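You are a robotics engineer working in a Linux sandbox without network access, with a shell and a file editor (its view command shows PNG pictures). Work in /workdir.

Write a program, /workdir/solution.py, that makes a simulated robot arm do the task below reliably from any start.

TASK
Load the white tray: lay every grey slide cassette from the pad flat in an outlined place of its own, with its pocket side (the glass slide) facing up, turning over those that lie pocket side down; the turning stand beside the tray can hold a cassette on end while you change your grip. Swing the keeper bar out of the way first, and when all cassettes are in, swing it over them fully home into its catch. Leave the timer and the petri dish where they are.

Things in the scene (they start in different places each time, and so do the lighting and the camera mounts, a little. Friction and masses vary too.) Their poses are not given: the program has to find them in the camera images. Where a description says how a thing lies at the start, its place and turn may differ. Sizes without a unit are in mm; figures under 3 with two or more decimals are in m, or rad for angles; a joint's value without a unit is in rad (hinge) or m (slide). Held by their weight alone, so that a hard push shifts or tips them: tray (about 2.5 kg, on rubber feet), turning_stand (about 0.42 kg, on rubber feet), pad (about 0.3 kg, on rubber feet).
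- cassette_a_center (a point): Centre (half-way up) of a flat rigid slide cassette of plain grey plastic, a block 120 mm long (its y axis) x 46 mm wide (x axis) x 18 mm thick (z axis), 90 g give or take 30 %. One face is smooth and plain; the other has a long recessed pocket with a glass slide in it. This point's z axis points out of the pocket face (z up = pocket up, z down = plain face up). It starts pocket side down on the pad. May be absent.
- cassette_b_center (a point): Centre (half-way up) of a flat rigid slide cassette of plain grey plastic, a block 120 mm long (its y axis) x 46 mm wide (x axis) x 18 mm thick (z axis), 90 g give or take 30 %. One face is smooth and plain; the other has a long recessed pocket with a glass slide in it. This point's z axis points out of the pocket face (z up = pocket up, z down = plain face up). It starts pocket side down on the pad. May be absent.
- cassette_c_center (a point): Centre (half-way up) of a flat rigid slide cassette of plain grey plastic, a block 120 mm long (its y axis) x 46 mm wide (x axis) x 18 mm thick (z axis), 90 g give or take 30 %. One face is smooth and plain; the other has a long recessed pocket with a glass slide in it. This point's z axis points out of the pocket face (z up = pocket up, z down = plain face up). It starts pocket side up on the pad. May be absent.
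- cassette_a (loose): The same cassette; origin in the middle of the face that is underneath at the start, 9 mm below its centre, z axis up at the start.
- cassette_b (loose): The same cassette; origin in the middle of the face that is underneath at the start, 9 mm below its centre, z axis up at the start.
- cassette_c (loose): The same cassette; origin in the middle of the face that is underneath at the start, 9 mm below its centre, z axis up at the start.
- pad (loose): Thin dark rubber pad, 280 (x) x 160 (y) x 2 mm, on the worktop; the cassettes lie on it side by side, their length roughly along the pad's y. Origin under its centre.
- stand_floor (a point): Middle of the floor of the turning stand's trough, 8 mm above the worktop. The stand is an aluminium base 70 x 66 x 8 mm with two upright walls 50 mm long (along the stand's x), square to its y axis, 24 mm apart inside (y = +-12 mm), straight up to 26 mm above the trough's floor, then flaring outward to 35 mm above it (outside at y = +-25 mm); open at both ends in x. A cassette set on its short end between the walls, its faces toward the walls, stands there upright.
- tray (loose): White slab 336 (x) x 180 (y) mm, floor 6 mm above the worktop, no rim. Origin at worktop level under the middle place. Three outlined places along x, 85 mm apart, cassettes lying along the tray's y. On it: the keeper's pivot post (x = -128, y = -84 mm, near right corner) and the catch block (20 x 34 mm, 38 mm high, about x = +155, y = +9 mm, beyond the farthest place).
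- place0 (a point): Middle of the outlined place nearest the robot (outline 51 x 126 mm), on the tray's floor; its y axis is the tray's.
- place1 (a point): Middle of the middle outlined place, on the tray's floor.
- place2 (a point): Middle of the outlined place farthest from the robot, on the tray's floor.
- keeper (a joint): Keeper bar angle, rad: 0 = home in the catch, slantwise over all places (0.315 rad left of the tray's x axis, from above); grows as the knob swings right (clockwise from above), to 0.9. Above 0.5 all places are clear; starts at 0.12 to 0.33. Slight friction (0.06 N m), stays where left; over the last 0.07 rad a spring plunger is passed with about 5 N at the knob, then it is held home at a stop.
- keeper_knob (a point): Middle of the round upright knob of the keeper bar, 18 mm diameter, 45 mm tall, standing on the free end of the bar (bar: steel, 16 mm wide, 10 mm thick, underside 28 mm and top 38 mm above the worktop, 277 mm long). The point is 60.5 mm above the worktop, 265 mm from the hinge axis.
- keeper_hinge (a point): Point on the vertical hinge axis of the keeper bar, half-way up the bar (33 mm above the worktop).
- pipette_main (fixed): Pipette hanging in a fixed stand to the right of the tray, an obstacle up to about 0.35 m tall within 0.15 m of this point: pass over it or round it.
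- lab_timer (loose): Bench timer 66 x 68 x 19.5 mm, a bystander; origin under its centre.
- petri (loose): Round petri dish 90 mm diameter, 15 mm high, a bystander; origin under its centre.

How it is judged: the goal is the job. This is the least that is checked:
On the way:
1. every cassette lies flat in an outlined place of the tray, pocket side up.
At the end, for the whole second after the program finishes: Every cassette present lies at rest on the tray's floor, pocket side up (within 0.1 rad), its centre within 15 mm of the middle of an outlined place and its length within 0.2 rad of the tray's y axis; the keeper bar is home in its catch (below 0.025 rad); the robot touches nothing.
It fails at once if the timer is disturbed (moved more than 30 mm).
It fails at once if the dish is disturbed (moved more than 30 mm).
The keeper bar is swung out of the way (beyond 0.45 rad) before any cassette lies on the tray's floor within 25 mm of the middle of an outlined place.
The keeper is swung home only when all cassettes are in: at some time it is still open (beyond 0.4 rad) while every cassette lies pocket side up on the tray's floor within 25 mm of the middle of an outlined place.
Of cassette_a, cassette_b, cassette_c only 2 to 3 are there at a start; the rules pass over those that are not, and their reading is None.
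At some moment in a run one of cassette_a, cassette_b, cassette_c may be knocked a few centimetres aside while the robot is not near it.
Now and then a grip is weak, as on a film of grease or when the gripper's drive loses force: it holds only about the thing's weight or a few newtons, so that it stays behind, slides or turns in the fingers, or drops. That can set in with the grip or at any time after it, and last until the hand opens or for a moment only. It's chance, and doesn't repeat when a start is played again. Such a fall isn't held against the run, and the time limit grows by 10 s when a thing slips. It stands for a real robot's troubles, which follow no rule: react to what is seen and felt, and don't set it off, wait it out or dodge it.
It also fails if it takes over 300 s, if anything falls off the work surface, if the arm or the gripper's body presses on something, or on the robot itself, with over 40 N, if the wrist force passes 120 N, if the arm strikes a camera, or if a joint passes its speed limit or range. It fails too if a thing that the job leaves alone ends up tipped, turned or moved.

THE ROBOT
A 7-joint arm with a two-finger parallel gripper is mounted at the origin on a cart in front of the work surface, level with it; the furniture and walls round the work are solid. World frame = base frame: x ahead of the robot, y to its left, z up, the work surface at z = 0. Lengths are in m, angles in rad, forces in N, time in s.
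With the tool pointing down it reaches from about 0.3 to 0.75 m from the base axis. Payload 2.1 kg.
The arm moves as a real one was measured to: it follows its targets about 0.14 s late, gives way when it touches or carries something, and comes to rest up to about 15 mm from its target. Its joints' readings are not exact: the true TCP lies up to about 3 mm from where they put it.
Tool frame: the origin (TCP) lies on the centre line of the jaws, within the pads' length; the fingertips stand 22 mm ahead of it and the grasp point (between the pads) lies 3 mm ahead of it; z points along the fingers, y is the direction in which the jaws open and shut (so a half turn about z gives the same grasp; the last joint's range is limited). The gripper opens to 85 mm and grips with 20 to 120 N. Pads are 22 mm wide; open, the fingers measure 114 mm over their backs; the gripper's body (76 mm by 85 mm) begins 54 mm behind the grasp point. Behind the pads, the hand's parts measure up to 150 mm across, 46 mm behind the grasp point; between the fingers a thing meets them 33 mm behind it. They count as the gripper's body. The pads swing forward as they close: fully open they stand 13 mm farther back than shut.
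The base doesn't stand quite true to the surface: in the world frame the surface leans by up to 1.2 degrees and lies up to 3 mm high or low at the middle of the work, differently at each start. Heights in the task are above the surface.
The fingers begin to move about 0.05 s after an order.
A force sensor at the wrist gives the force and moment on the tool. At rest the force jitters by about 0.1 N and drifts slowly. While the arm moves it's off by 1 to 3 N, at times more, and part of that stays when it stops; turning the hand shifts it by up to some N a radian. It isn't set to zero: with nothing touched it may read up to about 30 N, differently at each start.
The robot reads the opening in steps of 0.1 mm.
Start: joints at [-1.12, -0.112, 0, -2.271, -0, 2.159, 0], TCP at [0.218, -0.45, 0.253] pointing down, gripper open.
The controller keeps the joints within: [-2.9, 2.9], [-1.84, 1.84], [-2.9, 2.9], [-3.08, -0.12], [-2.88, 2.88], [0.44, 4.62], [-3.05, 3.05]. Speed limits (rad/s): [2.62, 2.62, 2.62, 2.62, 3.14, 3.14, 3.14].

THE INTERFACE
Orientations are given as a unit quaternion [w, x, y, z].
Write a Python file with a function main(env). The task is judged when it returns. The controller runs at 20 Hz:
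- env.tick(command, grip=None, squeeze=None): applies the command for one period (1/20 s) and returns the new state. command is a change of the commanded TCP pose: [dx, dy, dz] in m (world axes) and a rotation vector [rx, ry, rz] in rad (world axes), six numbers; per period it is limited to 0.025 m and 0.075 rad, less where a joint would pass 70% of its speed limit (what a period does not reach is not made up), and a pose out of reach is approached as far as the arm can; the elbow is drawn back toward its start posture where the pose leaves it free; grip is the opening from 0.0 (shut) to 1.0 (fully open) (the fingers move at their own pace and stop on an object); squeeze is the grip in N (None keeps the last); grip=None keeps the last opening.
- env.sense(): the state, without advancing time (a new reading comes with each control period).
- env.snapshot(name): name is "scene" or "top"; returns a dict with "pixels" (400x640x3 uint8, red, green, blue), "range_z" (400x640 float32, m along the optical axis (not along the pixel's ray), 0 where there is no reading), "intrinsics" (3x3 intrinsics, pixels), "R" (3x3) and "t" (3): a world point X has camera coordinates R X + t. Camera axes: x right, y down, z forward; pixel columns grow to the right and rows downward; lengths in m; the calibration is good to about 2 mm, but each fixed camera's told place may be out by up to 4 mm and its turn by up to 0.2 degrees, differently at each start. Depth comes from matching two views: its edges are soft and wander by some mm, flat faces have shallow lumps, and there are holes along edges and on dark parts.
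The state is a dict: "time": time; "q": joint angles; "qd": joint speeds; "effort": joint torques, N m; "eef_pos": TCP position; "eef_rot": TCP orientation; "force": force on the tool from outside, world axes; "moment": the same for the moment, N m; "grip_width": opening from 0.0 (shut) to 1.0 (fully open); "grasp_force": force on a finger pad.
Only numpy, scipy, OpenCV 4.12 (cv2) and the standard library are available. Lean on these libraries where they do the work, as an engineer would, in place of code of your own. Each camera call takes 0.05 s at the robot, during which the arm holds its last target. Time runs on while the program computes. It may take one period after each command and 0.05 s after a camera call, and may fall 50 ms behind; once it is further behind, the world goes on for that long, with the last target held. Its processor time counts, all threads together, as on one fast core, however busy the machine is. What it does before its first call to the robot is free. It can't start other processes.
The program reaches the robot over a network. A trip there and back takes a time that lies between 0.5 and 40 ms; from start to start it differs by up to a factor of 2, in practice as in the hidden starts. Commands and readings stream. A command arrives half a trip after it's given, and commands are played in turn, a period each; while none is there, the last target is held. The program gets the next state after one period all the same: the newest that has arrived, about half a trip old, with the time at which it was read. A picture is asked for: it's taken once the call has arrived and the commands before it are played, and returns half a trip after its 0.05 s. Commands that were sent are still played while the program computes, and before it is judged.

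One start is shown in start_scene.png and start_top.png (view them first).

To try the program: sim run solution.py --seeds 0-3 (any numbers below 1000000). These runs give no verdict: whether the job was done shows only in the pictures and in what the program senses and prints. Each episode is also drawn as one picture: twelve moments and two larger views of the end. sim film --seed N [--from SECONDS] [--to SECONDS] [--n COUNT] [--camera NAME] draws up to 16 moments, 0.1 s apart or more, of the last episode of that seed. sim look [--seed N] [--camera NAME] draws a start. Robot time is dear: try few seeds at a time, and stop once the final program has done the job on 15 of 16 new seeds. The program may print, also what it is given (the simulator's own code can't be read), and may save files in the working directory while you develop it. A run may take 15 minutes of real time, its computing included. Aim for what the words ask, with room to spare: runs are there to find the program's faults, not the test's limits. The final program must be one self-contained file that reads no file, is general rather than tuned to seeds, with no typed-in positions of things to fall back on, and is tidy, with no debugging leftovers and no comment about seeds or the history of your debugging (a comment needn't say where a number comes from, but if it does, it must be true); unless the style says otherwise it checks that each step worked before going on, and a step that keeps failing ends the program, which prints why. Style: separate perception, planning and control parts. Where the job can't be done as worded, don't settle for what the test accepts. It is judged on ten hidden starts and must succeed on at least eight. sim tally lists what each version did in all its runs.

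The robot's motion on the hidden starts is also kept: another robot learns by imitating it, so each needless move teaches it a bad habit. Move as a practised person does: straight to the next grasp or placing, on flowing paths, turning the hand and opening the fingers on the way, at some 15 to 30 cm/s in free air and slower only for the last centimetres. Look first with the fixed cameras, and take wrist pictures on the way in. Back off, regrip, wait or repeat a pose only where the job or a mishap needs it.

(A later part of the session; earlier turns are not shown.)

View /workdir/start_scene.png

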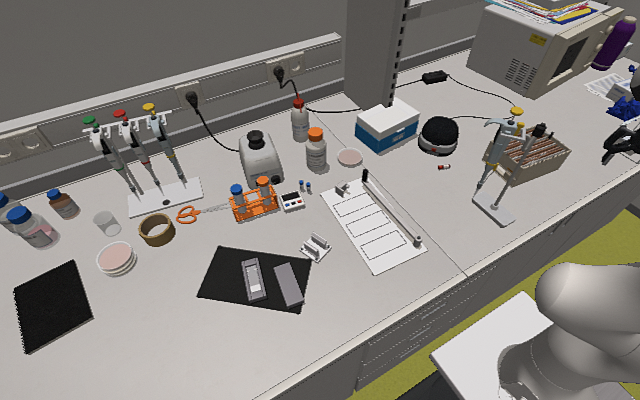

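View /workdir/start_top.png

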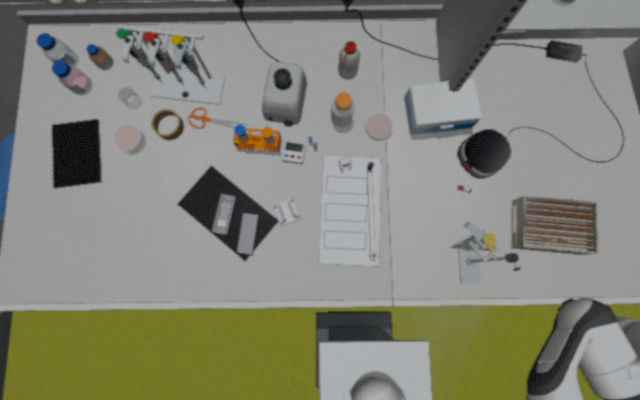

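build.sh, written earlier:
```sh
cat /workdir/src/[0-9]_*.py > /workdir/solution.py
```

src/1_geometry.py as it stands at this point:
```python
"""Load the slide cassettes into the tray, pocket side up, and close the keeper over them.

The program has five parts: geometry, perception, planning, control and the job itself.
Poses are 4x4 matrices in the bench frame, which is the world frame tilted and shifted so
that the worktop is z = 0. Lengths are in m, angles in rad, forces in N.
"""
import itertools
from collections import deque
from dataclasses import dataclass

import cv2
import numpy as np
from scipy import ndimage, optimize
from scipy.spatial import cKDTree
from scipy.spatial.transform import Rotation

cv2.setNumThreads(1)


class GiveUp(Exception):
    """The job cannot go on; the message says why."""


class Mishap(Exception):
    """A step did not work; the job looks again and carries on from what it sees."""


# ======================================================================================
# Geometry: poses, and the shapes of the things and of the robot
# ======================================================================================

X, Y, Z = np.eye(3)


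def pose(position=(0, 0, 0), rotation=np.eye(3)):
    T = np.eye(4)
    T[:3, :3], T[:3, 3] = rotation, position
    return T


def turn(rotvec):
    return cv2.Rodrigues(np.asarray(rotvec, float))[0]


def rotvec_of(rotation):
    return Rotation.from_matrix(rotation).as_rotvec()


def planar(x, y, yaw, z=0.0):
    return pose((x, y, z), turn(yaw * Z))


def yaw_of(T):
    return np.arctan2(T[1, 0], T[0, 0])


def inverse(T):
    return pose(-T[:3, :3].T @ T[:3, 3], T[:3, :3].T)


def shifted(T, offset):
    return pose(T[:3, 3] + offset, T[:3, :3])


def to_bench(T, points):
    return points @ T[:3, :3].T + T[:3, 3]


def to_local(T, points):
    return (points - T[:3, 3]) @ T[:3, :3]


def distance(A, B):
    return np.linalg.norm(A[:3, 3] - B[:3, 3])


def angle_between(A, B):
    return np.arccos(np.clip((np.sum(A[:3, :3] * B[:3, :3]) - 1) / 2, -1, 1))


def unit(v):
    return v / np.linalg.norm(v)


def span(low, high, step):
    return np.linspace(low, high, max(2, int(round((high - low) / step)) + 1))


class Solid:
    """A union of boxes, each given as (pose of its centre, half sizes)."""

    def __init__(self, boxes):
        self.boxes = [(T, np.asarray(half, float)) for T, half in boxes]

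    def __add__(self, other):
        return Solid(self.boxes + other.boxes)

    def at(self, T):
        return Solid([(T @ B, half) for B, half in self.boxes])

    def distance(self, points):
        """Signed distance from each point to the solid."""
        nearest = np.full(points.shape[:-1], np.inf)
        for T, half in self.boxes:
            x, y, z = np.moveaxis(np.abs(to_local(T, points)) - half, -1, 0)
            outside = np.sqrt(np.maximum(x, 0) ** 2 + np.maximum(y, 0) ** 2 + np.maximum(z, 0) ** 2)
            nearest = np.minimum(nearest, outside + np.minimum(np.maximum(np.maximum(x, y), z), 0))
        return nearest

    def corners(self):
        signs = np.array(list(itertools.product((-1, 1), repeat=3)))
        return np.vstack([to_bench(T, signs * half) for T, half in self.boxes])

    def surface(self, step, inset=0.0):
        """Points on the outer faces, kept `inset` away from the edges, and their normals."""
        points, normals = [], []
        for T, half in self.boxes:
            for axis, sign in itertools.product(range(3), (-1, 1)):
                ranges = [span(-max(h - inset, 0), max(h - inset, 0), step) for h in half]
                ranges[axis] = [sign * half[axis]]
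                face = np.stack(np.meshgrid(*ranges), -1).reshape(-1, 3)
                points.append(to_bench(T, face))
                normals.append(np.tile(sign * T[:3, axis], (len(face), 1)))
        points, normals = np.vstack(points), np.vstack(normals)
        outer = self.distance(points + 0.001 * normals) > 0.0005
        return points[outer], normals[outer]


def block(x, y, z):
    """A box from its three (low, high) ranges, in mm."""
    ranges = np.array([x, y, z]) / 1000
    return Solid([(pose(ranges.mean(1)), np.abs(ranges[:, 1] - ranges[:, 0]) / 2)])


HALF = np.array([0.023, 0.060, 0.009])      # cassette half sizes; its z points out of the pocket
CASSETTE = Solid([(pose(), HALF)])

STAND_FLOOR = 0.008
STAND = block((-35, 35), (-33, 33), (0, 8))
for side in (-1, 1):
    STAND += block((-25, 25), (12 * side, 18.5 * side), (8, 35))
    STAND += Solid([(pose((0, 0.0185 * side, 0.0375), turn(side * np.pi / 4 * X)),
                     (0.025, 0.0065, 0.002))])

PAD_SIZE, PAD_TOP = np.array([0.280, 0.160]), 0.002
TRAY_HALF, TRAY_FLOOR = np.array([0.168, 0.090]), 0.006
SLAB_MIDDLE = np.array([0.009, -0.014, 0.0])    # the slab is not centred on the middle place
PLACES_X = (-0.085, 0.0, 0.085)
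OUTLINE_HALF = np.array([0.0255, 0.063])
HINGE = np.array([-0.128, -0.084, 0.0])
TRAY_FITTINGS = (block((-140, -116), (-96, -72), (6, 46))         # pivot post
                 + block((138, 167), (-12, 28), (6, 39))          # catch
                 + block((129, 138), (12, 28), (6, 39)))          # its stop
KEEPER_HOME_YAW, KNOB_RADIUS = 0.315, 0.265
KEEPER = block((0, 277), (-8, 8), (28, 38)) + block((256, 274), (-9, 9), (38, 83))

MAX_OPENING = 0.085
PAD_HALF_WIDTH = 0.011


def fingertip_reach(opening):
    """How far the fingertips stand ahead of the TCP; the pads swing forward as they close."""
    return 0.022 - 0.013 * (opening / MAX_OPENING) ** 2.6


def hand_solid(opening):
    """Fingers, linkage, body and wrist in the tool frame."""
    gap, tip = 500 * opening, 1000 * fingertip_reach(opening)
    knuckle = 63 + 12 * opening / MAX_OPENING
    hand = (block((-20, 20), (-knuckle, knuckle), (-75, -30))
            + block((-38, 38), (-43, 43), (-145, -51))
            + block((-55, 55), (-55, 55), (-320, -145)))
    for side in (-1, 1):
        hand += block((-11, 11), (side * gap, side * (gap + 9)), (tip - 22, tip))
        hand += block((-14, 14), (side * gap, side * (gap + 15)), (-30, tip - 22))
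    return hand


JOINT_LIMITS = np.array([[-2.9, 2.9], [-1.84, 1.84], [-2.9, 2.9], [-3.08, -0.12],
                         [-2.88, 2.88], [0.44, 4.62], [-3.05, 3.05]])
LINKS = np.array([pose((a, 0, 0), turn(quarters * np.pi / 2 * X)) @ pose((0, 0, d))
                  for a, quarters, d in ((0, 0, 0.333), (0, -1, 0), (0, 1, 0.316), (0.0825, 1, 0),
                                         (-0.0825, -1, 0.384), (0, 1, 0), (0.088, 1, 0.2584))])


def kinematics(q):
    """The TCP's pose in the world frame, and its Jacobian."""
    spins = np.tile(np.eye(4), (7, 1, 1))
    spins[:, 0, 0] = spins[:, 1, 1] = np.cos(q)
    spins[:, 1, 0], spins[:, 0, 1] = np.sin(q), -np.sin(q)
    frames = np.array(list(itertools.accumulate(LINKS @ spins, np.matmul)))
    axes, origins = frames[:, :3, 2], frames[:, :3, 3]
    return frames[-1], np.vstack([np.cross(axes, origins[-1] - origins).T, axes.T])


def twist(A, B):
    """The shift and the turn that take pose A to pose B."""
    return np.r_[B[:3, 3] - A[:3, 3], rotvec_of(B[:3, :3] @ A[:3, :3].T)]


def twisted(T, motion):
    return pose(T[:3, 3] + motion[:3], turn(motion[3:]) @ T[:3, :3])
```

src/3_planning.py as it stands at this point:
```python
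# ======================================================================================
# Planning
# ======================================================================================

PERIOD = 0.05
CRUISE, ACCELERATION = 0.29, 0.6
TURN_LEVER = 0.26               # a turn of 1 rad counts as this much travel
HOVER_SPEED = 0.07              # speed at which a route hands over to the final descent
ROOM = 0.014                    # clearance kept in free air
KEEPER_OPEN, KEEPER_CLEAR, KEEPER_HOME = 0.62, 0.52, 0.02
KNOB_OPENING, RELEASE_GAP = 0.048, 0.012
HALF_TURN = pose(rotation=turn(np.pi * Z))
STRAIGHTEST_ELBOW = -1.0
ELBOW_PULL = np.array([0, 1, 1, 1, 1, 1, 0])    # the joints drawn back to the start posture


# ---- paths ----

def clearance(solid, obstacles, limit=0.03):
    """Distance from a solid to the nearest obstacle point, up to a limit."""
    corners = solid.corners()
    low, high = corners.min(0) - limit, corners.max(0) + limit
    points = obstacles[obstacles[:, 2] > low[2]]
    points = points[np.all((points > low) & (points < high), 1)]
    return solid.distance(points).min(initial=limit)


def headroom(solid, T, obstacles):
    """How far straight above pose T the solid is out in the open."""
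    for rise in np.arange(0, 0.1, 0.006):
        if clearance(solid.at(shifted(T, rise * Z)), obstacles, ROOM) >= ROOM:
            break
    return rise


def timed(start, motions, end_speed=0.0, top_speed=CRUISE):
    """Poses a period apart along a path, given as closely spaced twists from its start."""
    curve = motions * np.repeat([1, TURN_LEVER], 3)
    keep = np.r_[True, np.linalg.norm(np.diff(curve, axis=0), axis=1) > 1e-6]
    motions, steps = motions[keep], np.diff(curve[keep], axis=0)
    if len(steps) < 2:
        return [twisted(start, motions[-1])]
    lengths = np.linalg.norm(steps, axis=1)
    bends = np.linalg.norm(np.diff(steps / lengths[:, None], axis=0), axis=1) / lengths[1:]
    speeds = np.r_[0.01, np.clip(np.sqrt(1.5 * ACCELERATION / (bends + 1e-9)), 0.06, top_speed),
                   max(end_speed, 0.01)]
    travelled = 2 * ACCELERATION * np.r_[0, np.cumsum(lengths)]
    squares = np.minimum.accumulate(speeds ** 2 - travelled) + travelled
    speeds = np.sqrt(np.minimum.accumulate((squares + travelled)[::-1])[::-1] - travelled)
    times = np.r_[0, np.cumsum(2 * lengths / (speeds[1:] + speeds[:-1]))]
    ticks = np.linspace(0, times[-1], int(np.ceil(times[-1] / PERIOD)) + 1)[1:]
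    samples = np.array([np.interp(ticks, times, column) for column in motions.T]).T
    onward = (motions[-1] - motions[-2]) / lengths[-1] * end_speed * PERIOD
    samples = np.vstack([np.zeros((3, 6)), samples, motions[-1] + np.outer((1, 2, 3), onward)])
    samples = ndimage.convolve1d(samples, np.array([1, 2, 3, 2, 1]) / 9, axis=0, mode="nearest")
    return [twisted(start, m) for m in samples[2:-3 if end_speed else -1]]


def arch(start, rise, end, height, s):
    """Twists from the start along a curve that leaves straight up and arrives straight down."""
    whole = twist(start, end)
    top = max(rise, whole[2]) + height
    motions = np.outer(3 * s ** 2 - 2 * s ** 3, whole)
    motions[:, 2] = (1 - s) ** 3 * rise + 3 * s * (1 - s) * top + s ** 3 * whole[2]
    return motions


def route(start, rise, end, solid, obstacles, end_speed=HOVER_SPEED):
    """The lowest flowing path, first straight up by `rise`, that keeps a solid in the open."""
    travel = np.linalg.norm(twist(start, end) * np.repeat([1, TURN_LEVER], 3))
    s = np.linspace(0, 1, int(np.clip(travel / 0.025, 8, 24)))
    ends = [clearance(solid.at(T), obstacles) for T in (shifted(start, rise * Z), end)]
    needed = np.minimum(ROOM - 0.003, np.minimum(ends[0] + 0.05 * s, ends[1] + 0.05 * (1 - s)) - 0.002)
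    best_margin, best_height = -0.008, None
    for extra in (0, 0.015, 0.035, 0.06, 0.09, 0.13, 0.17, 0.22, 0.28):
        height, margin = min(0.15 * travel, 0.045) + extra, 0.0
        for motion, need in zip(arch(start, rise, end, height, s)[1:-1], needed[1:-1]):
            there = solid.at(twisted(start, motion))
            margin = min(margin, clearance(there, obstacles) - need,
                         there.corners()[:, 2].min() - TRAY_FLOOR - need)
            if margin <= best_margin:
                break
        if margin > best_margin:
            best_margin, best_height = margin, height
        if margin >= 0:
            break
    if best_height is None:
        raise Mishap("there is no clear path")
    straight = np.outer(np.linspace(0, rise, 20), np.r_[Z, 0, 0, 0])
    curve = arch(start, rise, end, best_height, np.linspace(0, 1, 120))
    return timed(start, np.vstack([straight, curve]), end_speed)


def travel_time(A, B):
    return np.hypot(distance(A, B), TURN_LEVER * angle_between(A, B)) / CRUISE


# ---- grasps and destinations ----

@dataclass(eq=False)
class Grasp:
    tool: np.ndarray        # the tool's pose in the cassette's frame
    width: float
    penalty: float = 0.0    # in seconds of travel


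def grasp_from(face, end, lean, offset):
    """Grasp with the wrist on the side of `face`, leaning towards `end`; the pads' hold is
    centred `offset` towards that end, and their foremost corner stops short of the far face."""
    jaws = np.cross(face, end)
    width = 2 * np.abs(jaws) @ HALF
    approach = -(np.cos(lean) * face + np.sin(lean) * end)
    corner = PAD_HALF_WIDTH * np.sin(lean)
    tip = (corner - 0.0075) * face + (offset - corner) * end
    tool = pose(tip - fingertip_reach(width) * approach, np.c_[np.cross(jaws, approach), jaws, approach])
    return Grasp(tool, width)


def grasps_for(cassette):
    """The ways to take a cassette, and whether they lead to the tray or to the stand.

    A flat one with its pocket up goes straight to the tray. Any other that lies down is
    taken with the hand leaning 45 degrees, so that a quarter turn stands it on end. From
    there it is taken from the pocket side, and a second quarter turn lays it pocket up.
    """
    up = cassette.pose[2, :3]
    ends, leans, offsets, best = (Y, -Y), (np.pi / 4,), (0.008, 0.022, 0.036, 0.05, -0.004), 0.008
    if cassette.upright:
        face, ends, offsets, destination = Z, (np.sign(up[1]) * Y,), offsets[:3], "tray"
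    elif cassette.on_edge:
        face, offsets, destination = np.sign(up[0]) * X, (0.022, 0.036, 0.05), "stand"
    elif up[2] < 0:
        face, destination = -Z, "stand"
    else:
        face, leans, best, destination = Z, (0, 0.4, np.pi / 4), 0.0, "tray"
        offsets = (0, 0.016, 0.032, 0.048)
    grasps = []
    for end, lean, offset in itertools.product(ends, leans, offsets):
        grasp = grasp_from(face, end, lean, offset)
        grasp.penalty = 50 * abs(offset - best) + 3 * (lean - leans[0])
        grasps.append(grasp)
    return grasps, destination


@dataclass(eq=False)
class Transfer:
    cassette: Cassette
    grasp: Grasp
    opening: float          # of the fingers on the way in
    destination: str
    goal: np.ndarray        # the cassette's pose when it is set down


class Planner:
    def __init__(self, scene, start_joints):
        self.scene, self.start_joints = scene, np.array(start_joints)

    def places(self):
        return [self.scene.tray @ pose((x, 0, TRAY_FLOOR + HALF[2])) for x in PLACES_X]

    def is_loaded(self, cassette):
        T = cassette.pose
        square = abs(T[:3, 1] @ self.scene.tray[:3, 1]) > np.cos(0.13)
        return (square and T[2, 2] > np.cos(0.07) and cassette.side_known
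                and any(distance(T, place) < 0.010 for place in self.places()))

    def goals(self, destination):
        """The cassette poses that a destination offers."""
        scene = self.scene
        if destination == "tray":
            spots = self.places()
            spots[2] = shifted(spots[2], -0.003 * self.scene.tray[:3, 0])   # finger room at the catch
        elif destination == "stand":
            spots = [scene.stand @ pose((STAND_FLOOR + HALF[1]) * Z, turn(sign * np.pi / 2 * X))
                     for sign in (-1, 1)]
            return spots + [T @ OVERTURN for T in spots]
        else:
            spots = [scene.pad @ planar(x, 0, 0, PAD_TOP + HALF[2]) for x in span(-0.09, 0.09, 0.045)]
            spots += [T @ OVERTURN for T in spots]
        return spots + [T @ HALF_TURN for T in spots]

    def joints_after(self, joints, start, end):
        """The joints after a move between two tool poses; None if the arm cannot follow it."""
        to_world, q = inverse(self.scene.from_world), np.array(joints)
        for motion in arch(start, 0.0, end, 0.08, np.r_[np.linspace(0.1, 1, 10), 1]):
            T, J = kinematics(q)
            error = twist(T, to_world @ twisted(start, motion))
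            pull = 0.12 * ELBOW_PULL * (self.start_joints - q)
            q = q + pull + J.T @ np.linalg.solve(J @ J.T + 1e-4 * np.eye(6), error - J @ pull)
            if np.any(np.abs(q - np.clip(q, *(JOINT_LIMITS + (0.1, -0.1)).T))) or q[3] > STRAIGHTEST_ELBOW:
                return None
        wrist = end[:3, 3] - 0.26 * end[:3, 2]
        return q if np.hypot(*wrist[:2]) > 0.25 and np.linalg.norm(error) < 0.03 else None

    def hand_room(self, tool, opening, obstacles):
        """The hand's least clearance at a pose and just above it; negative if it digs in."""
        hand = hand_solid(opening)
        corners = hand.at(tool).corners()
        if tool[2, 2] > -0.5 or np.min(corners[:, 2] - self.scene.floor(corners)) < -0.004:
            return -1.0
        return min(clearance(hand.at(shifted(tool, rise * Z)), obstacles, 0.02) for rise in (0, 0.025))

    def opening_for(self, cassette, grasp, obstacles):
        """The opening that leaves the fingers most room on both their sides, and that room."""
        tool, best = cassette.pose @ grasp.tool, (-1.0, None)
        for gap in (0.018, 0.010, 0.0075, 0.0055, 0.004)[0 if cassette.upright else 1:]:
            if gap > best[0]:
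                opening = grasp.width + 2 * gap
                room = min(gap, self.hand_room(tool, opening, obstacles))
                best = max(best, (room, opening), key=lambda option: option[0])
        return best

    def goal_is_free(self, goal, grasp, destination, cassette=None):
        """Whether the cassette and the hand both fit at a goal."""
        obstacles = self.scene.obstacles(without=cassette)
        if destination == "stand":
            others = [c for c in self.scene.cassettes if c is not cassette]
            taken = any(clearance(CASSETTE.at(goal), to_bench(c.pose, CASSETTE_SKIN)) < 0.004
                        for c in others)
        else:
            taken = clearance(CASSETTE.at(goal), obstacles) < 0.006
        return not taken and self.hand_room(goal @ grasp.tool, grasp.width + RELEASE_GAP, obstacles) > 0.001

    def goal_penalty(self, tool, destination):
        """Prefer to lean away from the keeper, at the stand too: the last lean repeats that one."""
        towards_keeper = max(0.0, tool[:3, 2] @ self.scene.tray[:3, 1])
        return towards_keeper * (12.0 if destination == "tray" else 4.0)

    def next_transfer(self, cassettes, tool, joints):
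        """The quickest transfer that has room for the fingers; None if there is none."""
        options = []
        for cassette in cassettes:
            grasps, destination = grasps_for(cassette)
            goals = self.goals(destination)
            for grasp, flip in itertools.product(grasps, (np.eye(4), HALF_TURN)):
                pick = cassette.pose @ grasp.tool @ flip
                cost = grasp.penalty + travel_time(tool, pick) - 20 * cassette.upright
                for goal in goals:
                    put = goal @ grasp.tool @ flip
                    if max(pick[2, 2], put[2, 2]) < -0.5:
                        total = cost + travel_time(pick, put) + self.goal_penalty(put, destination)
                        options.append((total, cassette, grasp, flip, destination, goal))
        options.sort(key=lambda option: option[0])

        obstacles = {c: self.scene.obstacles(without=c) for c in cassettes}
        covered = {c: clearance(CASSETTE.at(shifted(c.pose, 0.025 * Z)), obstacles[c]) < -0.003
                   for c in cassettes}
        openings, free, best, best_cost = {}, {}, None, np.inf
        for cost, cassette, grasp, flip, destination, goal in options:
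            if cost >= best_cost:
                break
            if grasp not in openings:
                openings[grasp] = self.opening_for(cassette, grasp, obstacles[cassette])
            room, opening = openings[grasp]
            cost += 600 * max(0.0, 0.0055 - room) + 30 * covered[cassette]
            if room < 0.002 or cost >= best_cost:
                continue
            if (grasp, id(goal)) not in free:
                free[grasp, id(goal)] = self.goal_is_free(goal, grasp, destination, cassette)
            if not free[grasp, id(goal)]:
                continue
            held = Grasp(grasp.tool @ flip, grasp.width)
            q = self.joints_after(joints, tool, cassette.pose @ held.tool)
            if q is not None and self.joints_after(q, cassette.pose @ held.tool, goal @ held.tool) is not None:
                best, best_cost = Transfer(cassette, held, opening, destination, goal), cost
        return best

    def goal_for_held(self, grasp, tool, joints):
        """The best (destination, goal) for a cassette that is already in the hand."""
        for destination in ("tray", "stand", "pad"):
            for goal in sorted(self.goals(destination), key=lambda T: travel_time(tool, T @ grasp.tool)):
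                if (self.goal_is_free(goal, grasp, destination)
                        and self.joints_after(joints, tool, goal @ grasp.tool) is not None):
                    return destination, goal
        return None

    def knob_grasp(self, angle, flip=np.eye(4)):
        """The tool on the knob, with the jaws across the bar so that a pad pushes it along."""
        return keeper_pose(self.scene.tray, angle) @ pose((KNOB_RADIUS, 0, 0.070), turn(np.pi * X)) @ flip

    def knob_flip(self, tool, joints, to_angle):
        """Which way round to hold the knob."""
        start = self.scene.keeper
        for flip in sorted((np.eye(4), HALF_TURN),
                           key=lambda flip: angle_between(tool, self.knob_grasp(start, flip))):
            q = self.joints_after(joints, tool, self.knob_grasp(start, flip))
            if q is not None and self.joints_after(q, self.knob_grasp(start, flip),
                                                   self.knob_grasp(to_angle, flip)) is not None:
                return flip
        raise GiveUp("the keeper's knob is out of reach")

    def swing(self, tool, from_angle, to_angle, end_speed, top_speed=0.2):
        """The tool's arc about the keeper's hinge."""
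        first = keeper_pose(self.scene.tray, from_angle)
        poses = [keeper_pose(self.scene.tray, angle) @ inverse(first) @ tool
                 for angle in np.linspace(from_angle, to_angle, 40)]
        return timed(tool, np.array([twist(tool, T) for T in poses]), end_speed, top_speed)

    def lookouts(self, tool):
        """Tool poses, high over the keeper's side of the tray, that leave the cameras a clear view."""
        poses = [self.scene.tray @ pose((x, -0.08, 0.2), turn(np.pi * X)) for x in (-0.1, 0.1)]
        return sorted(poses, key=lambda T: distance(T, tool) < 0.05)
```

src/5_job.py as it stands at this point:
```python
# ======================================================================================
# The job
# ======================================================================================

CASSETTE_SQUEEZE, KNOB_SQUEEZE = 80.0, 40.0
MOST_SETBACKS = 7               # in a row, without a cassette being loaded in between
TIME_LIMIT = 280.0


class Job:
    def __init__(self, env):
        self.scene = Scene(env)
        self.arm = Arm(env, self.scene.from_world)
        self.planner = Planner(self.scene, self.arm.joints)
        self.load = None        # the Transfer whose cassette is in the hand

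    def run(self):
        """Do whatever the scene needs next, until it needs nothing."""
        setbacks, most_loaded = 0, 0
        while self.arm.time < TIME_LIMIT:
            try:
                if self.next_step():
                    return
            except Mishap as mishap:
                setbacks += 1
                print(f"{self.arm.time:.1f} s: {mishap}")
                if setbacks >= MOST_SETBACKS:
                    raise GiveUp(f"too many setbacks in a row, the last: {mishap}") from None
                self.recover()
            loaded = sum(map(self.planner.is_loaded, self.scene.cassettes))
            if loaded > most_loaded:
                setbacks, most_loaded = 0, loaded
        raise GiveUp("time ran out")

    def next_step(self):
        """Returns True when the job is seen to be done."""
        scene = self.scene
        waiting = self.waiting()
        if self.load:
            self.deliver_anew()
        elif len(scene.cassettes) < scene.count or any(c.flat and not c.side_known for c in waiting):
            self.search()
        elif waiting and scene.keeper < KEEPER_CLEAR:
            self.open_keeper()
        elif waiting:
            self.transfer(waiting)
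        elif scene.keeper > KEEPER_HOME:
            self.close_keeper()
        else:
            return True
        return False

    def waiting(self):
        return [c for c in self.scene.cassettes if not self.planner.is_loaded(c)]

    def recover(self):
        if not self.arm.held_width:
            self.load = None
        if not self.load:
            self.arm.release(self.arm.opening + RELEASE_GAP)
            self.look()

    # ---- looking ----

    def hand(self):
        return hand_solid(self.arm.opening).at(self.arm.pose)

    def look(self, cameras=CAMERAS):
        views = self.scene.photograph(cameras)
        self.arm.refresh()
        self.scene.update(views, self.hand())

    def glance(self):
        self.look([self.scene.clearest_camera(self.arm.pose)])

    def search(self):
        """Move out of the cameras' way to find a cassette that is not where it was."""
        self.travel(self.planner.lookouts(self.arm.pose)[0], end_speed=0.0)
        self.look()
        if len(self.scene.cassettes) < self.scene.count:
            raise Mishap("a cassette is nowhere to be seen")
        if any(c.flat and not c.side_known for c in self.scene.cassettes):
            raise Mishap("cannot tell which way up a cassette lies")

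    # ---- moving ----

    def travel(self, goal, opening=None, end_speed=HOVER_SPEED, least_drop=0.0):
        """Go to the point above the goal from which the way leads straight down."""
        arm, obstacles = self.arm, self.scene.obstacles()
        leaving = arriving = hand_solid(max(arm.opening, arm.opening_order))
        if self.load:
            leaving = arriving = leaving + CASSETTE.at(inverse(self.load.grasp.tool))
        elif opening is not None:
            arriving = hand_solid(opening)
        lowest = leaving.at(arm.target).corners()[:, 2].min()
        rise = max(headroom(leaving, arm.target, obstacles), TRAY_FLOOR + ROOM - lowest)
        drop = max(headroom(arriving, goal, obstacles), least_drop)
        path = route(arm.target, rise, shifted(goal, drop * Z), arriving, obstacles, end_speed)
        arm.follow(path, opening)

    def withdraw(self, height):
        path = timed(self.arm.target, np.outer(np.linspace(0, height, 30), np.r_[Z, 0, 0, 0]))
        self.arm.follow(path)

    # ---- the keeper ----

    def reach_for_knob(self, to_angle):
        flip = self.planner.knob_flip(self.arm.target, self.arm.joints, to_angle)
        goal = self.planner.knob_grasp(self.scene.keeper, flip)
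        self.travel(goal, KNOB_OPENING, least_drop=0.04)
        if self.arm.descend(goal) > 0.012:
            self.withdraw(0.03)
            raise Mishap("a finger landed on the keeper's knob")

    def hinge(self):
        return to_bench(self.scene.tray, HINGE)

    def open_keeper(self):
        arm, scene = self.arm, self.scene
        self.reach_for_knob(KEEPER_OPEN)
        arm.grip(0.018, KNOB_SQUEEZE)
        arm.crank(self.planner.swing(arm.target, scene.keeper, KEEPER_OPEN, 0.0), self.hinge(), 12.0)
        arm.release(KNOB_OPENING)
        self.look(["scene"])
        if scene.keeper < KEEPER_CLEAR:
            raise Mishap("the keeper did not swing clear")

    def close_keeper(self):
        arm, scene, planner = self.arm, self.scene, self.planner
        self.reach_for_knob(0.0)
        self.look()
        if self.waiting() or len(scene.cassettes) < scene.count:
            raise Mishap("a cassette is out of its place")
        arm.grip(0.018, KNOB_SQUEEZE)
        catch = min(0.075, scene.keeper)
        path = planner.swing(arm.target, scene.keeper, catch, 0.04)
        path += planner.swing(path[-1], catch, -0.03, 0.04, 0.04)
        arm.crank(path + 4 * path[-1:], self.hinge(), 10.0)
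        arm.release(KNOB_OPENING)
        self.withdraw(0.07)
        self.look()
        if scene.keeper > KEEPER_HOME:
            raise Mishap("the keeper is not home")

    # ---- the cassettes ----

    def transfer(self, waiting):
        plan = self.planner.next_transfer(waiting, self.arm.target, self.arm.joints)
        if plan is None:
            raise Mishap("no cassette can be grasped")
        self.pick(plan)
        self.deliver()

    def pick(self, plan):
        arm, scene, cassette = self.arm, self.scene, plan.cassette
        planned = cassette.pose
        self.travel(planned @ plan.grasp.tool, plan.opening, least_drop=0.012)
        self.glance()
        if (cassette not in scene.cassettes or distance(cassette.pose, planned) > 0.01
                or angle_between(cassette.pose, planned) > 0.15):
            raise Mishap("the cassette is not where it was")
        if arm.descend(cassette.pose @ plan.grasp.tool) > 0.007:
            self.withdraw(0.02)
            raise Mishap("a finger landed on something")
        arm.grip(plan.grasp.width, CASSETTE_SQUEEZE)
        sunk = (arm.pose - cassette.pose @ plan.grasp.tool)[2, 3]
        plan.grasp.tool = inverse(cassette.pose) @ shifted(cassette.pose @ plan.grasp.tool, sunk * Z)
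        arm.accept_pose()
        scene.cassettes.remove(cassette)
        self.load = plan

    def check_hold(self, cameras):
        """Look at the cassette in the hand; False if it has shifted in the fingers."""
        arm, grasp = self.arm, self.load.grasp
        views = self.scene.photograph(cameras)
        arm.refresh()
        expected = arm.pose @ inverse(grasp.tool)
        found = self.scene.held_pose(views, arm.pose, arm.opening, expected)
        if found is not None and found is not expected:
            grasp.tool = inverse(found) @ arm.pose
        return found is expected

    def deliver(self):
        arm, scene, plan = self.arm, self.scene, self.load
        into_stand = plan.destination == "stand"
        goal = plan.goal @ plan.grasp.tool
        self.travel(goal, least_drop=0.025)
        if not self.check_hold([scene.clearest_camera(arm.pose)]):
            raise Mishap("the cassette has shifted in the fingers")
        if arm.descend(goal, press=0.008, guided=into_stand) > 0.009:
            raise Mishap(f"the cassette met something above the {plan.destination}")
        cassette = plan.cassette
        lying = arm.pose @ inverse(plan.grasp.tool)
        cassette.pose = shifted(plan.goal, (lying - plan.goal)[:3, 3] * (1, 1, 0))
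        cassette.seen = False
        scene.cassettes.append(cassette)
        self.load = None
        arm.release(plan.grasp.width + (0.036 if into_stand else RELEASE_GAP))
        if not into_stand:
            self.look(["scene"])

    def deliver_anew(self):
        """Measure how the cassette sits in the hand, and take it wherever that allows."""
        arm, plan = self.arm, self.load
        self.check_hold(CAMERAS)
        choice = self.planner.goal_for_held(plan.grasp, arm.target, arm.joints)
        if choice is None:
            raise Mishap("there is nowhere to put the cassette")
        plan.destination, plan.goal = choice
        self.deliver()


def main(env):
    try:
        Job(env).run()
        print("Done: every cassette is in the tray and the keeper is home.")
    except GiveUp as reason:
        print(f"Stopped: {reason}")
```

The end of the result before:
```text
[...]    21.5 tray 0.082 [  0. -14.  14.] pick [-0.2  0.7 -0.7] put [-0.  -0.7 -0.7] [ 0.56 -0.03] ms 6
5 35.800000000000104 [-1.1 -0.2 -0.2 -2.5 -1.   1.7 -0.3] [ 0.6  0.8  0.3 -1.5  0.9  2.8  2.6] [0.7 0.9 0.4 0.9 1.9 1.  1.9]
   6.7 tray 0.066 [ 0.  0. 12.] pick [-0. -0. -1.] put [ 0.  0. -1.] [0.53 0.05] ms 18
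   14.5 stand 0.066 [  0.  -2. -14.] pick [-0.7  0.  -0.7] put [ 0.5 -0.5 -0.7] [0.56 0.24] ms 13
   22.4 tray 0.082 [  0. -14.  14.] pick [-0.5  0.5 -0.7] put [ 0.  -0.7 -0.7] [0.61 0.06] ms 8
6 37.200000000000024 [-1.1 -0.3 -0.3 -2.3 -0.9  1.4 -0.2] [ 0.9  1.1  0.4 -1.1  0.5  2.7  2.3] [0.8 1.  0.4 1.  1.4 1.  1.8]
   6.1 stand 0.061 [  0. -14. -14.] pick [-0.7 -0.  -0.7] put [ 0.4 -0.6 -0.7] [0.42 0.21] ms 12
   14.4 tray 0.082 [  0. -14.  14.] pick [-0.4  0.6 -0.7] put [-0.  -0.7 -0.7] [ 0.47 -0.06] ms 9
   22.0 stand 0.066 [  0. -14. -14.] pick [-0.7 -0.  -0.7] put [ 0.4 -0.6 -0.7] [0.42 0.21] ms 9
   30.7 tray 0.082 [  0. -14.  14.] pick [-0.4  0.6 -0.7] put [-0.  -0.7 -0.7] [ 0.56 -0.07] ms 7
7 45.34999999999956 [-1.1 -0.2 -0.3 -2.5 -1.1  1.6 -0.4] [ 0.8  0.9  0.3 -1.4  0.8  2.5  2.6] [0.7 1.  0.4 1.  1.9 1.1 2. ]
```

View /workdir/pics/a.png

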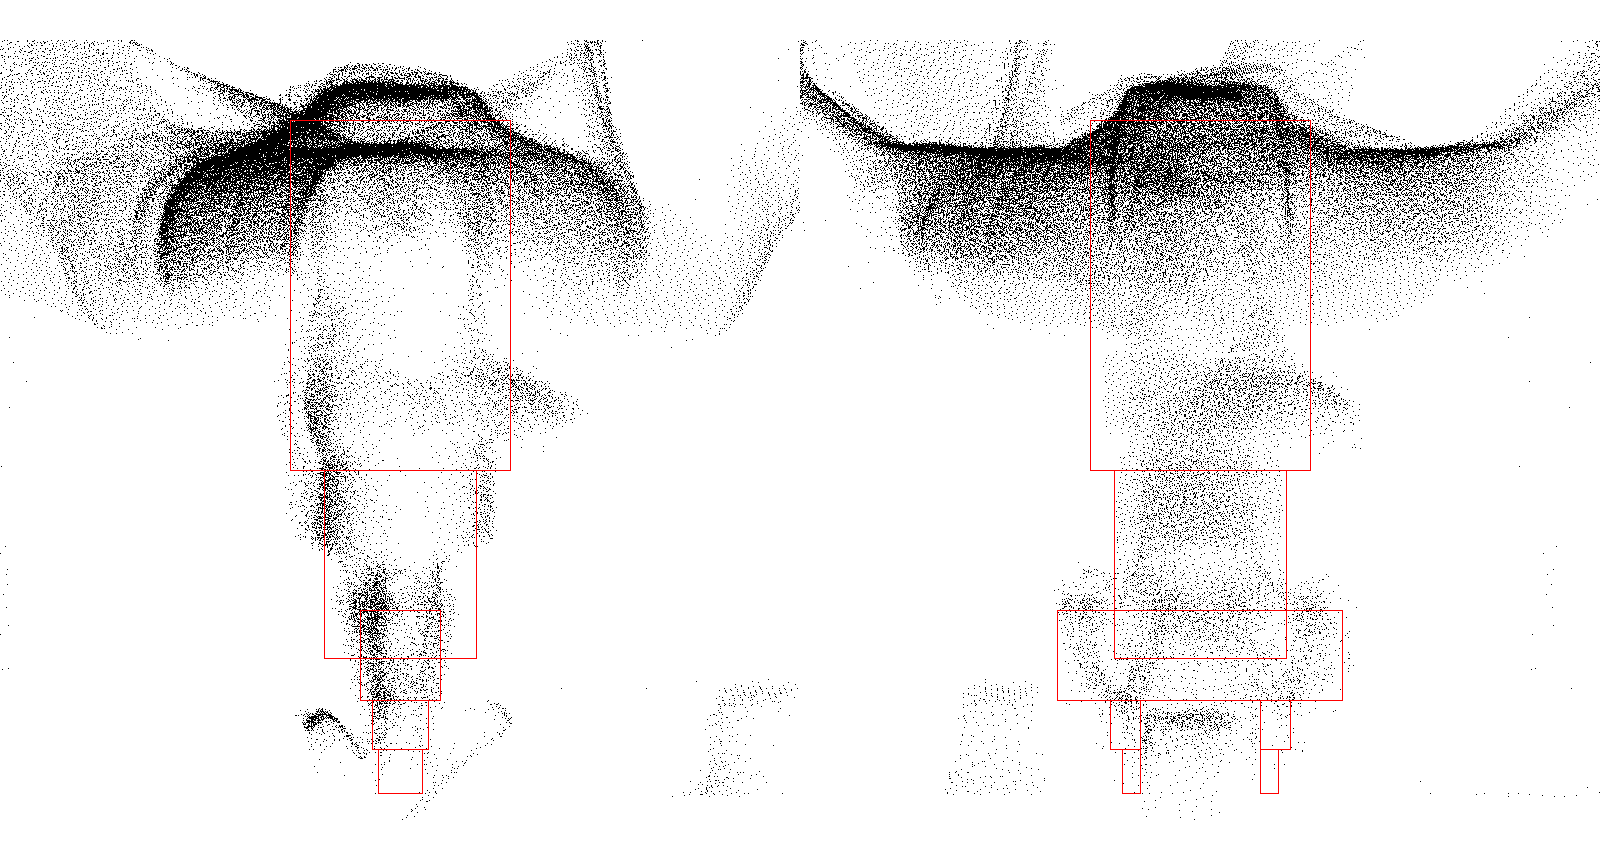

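```bash
cd /workdir; python3 - <<'E'
p='src/1_geometry.py'; s=open(p).read()
s=s.replace("(-knuckle, knuckle), (-75, -30))","(-knuckle, knuckle), (-92, -30))").replace("""            + block((-55, 55), (-55, 55), (-320, -145)))""","""            + block((-52, 52), (-52, 52), (-175, -145))
            + block((-85, 85), (-85, 85), (-340, -175)))""")
open(p,'w').write(s)
p='src/3_planning.py'; s=open(p).read()
a=s.index("def timed("); b=s.index("    best_margin, best_height")
s=s[:a]+'''def stance(T, like=None):
    """A tool pose as position, heading, and lean about the hand's own two level axes.

    Paths are drawn in these six numbers, so that a hand changing its lean passes through
    upright instead of sweeping its wrist round. The heading is taken nearest to `like`'s.
    """
    x, y, z = T[:3, 2]
    lean = np.array([y, -x, 0]) * np.arccos(np.clip(-z, -1, 1)) / max(np.hypot(x, y), 1e-9)
    heading = yaw_of(turn(-lean) @ T[:3, :3])
    if like is not None:
        heading = like[3] + (heading - like[3] + np.pi) % (2 * np.pi) - np.pi
    return np.r_[T[:3, 3], heading, (lean @ turn(heading * Z))[:2]]


def tool_pose(stance):
    return pose(stance[:3], turn(stance[3] * Z) @ turn((*stance[4:], 0)) @ POINTING_DOWN)


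def travel_between(A, B):
    start = stance(A)
    return np.linalg.norm((stance(B, start) - start) * TRAVEL_WEIGHTS)


def timed(stances, end_speed=0.0, top_speed=CRUISE):
    """Tool poses a period apart along a path that is given as closely spaced stances."""
    moving = np.r_[True, np.linalg.norm(np.diff(stances, axis=0), axis=1) > 1e-6]
    stances = stances[moving]
    steps = np.diff(stances, axis=0) * TRAVEL_WEIGHTS
    if len(steps) < 2:
        return [tool_pose(stances[-1])]
    lengths = np.linalg.norm(steps, axis=1)
    bends = np.linalg.norm(np.diff(steps / lengths[:, None], axis=0), axis=1) / lengths[1:]
    speeds = np.r_[0.01, np.clip(np.sqrt(1.5 * ACCELERATION / (bends + 1e-9)), 0.06, top_speed),
                   max(end_speed, 0.01)]
    gain = 2 * ACCELERATION * np.r_[0, np.cumsum(lengths)]
    squares = np.minimum.accumulate(speeds ** 2 - gain) + gain
    speeds = np.sqrt(np.minimum.accumulate((squares + gain)[::-1])[::-1] - gain)
    times = np.r_[0, np.cumsum(2 * lengths / (speeds[1:] + speeds[:-1]))]
    ticks = np.linspace(0, times[-1], int(np.ceil(times[-1] / PERIOD)) + 1)
    samples = np.array([np.interp(ticks, times, column) for column in stances.T]).T
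    onward = (stances[-1] - stances[-2]) / lengths[-1] * end_speed * PERIOD
    samples = np.vstack([samples, stances[-1] + np.outer((1, 2, 3), onward)])
    samples = ndimage.convolve1d(samples, np.array([1, 2, 3, 2, 1]) / 9, axis=0, mode="nearest")
    return [tool_pose(s) for s in samples[:-3 if end_speed else -1]]


def lift(start, rise):
    return np.linspace(stance(start), stance(shifted(start, rise * Z)), 20)


def arch(start, end, height, s):
    """Stances along a curve that leaves straight up and arrives straight down."""
    first = stance(start)
    last = stance(end, first)
    top = max(first[2], last[2]) + height
    stances = first + np.outer(3 * s ** 2 - 2 * s ** 3, last - first)
    stances[:, 2] = (1 - s) ** 3 * first[2] + 3 * s * (1 - s) * top + s ** 3 * last[2]
    return stances


def route(start, rise, end, solid, obstacles, end_speed):
    """The lowest flowing path, first straight up by `rise`, that keeps a solid in the open."""
    risen = shifted(start, rise * Z)
    travel = travel_between(risen, end)
    s = np.linspace(0, 1, int(np.clip(travel / 0.025, 8, 24)))
    ends = [clearance(solid.at(T), obstacles) for T in (risen, end)]
    needed = np.minimum(ROOM, np.minimum(ends[0] + 0.05 * s, ends[1] + 0.05 * (1 - s))) - 0.003
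'''+s[b:]
s=s.replace("""        for motion, need in zip(arch(start, rise, end, height, s)[1:-1], needed[1:-1]):
            there = solid.at(twisted(start, motion))
""","""        for point, need in zip(arch(risen, end, height, s)[1:-1], needed[1:-1]):
            there = solid.at(tool_pose(point))
""")
a=s.index("    straight = np.outer("); b=s.index("# ---- grasps and")
s=s[:a]+'''    curve = arch(risen, end, best_height, np.linspace(0, 1, 120))
    return timed(np.vstack([lift(start, rise), curve]), end_speed)


'''+s[b:]
s=s.replace("TURN_LEVER = 0.26               # a turn of 1 rad counts as this much travel","TRAVEL_WEIGHTS = np.array([1, 1, 1, 0.2, 0.26, 0.26])   # the travel that 1 m or 1 rad counts as")
s=s.replace("HALF_TURN =","POINTING_DOWN = turn(np.pi * X)\nHALF_TURN =").replace("0.070), turn(np.pi * X))","0.070), POINTING_DOWN)").replace("0.2), turn(np.pi * X))","0.2), POINTING_DOWN)")
s=s.replace("""        for motion in arch(start, 0.0, end, 0.08, np.r_[np.linspace(0.1, 1, 10), 1]):
            T, J = kinematics(q)
            error = twist(T, to_world @ twisted(start, motion))
""","""        for point in arch(start, end, 0.08, np.r_[np.linspace(0.1, 1, 10), 1]):
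            T, J = kinematics(q)
            error = twist(T, to_world @ tool_pose(point))
""")
s=s.replace("travel_time(tool, pick) - 20","travel_between(tool, pick) / CRUISE - 20").replace("""total = cost + travel_time(pick, put) + self.goal_penalty(put, destination)""","""total = cost + travel_between(pick, put) / CRUISE + self.goal_penalty(put, destination)""").replace("travel_time(tool, T @","travel_between(tool, T @")
s=s.replace("""        return timed(tool, np.array([twist(tool, T) for T in poses]), end_speed, top_speed)""","""        return timed(np.array([stance(T, stance(tool)) for T in poses]), end_speed, top_speed)""")
open(p,'w').write(s)
p='src/5_job.py'; s=open(p).read()
s=s.replace("""        path = timed(self.arm.target, np.outer(np.linspace(0, height, 30), np.r_[Z, 0, 0, 0]))
        self.arm.follow(path)
""","""        self.arm.follow(timed(lift(self.arm.target, height)))
""")
open(p,'w').write(s)
E
sh dev/build.sh; export OMP_NUM_THREADS=1 OPENBLAS_NUM_THREADS=1; python3 dev/fake2.py 0 1 2 3 4 5 6 7
```

```text
   6.5 tray 0.066 [ 0.  0. 12.] pick [-0.  0. -1.] put [ 0.  0. -1.] [0.44 0.05] ms 32
   14.2 stand 0.066 [  0.  14. -14.] pick [ 0.7 -0.  -0.7] put [-0.3  0.6 -0.7] [0.51 0.3 ] ms 70
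   22.8 tray 0.082 [ 0. 14. 14.] pick [ 0.3 -0.6 -0.7] put [ 0.   0.7 -0.7] [0.61 0.05] ms 49
0 38.19999999999997 [-1.1 -0.3 -0.2 -2.6 -1.3  1.6 -2.4] [ 1.2  0.7  0.4 -1.7  0.9  2.8  0.8] [0.7 0.9 0.4 0.7 1.4 0.8 1.7]
   6.3 tray 0.066 [ 0.  0. 12.] pick [-0.  0. -1.] put [ 0.  0. -1.] [0.44 0.06] ms 38
   13.4 stand 0.066 [  0.  -2. -14.] pick [-0.7 -0.1 -0.7] put [ 0.4 -0.6 -0.7] [0.47 0.25] ms 35
   21.2 tray 0.082 [  0. -14.  14.] pick [-0.4  0.6 -0.7] put [-0.  -0.7 -0.7] [0.53 0.06] ms 16
   28.4 stand 0.066 [  0.  14. -14.] pick [ 0.7  0.  -0.7] put [ 0.4 -0.6 -0.7] [0.47 0.25] ms 14
   36.5 tray 0.082 [ 0. 14. 14.] pick [-0.4  0.6 -0.7] put [-0.  -0.7 -0.7] [0.61 0.06] ms 12
1 50.399999999999274 [-1.1 -0.3 -0.3 -2.6 -1.4  1.4 -2.5] [ 1.1  1.1  0.5 -1.   0.7  2.9  2.5] [1.6 1.2 1.4 1.6 2.1 1.5 3.4]
   5.9 tray 0.066 [ 0.  0. 12.] pick [ 0.  0. -1.] put [ 0.  0. -1.] [ 0.5  -0.01] ms 69
   14.0 stand 0.054 [  0. -14. -14.] pick [-0.7 -0.1 -0.7] put [ 0.3 -0.6 -0.7] [0.51 0.2 ] ms 74
   21.3 tray 0.082 [  0. -14.  14.] pick [-0.3  0.6 -0.7] put [-0.1 -0.7 -0.7] [ 0.58 -0.02] ms 17
   28.5 stand 0.066 [  0.  14. -14.] pick [ 0.7  0.  -0.7] put [-0.3  0.6 -0.7] [0.51 0.2 ] ms 62
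   36.7 tray 0.082 [ 0. 14. 14.] pick [ 0.3 -0.6 -0.7] put [-0.1 -0.7 -0.7] [ 0.66 -0.03] ms 11
2 51.6999999999992 [-1.1 -0.2 -0.3 -2.4 -1.9  1.5 -1.5] [ 0.8  0.9  0.3 -1.1  0.8  2.8  2.6] [0.7 1.1 0.4 1.2 2.3 1.3 3.1]
   6.3 tray 0.061 [ 0.  0. 12.] pick [-0.  0. -1.] put [ 0.  0. -1.] [0.45 0.05] ms 34
   13.7 stand 0.066 [  0. -14. -14.] pick [-0.7 -0.  -0.7] put [ 0.3 -0.7 -0.7] [0.46 0.2 ] ms 11
   21.8 tray 0.082 [  0. -14.  14.] pick [-0.3  0.7 -0.7] put [ 0.  -0.7 -0.7] [0.53 0.05] ms 10
3 35.800000000000104 [-1.1 -0.3 -0.2 -2.6 -0.9  1.7 -0.3] [ 0.8  0.7  0.4 -1.7  0.9  2.9  2.6] [0.9 1.3 0.6 1.  1.8 1.2 2.6]
   6.6 tray 0.066 [ 0.  0. 12.] pick [-0. -0. -1.] put [ 0.  0. -1.] [0.46 0.04] ms 32
   13.7 stand 0.066 [  0.  14. -14.] pick [ 0.7 -0.1 -0.7] put [ 0.5 -0.5 -0.7] [0.55 0.23] ms 21
   22.2 tray 0.082 [ 0. 14. 14.] pick [-0.5  0.5 -0.7] put [ 0.  -0.7 -0.7] [0.54 0.05] ms 9
4 36.20000000000008 [-1.1 -0.3 -0.3 -2.6 -1.4  1.6 -2.4] [ 1.1  0.7  0.4 -1.5  0.5  2.9  2.3] [1.5 1.  1.3 0.8 2.1 1.3 3.4]
   6.4 tray 0.066 [ 0.  0. 12.] pick [ 0.  0. -1.] put [ 0.  0. -1.] [ 0.48 -0.03] ms 33
   13.4 stand 0.066 [  0. -14. -14.] pick [-0.7  0.3 -0.7] put [ 0.2 -0.7 -0.7] [0.45 0.13] ms 12
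   21.1 tray 0.082 [  0. -14.  14.] pick [-0.2  0.7 -0.7] put [-0.  -0.7 -0.7] [ 0.56 -0.03] ms 10
5 35.35000000000013 [-1.1 -0.2 -0.2 -2.5 -1.   1.7 -0.3] [ 0.6  0.8  0.3 -1.5  0.9  2.8  2.6] [0.9 1.2 0.6 1.1 1.9 1.1 2.3]
   6.5 tray 0.066 [ 0.  0. 12.] pick [-0. -0. -1.] put [ 0.  0. -1.] [0.53 0.05] ms 37
   14.1 stand 0.066 [  0.  -2. -14.] pick [-0.7  0.  -0.7] put [ 0.5 -0.5 -0.7] [0.56 0.24] ms 16
   21.9 tray 0.082 [  0. -14.  14.] pick [-0.5  0.5 -0.7] put [ 0.  -0.7 -0.7] [0.61 0.06] ms 10
6 36.95000000000004 [-1.1 -0.3 -0.3 -2.3 -0.9  1.4 -0.2] [ 0.9  1.1  0.4 -1.1  0.5  2.7  2.3] [0.9 1.1 0.6 1.3 1.4 1.3 2.3]
   6.0 stand 0.061 [  0. -14. -14.] pick [-0.7 -0.  -0.7] put [ 0.4 -0.6 -0.7] [0.42 0.21] ms 18
   14.1 tray 0.082 [  0. -14.  14.] pick [-0.4  0.6 -0.7] put [-0.  -0.7 -0.7] [ 0.47 -0.06] ms 13
   21.8 stand 0.066 [  0. -14. -14.] pick [-0.7 -0.  -0.7] put [ 0.4 -0.6 -0.7] [0.42 0.21] ms 12
   30.4 tray 0.082 [  0. -14.  14.] pick [-0.4  0.6 -0.7] put [-0.  -0.7 -0.7] [ 0.56 -0.07] ms 11
7 44.749999999999595 [-1.1 -0.2 -0.3 -2.6 -1.1  1.6 -0.4] [ 0.8  0.9  0.3 -1.4  0.8  2.7  2.7] [0.6 1.2 0.4 1.3 1.9 1.2 2.3]
```

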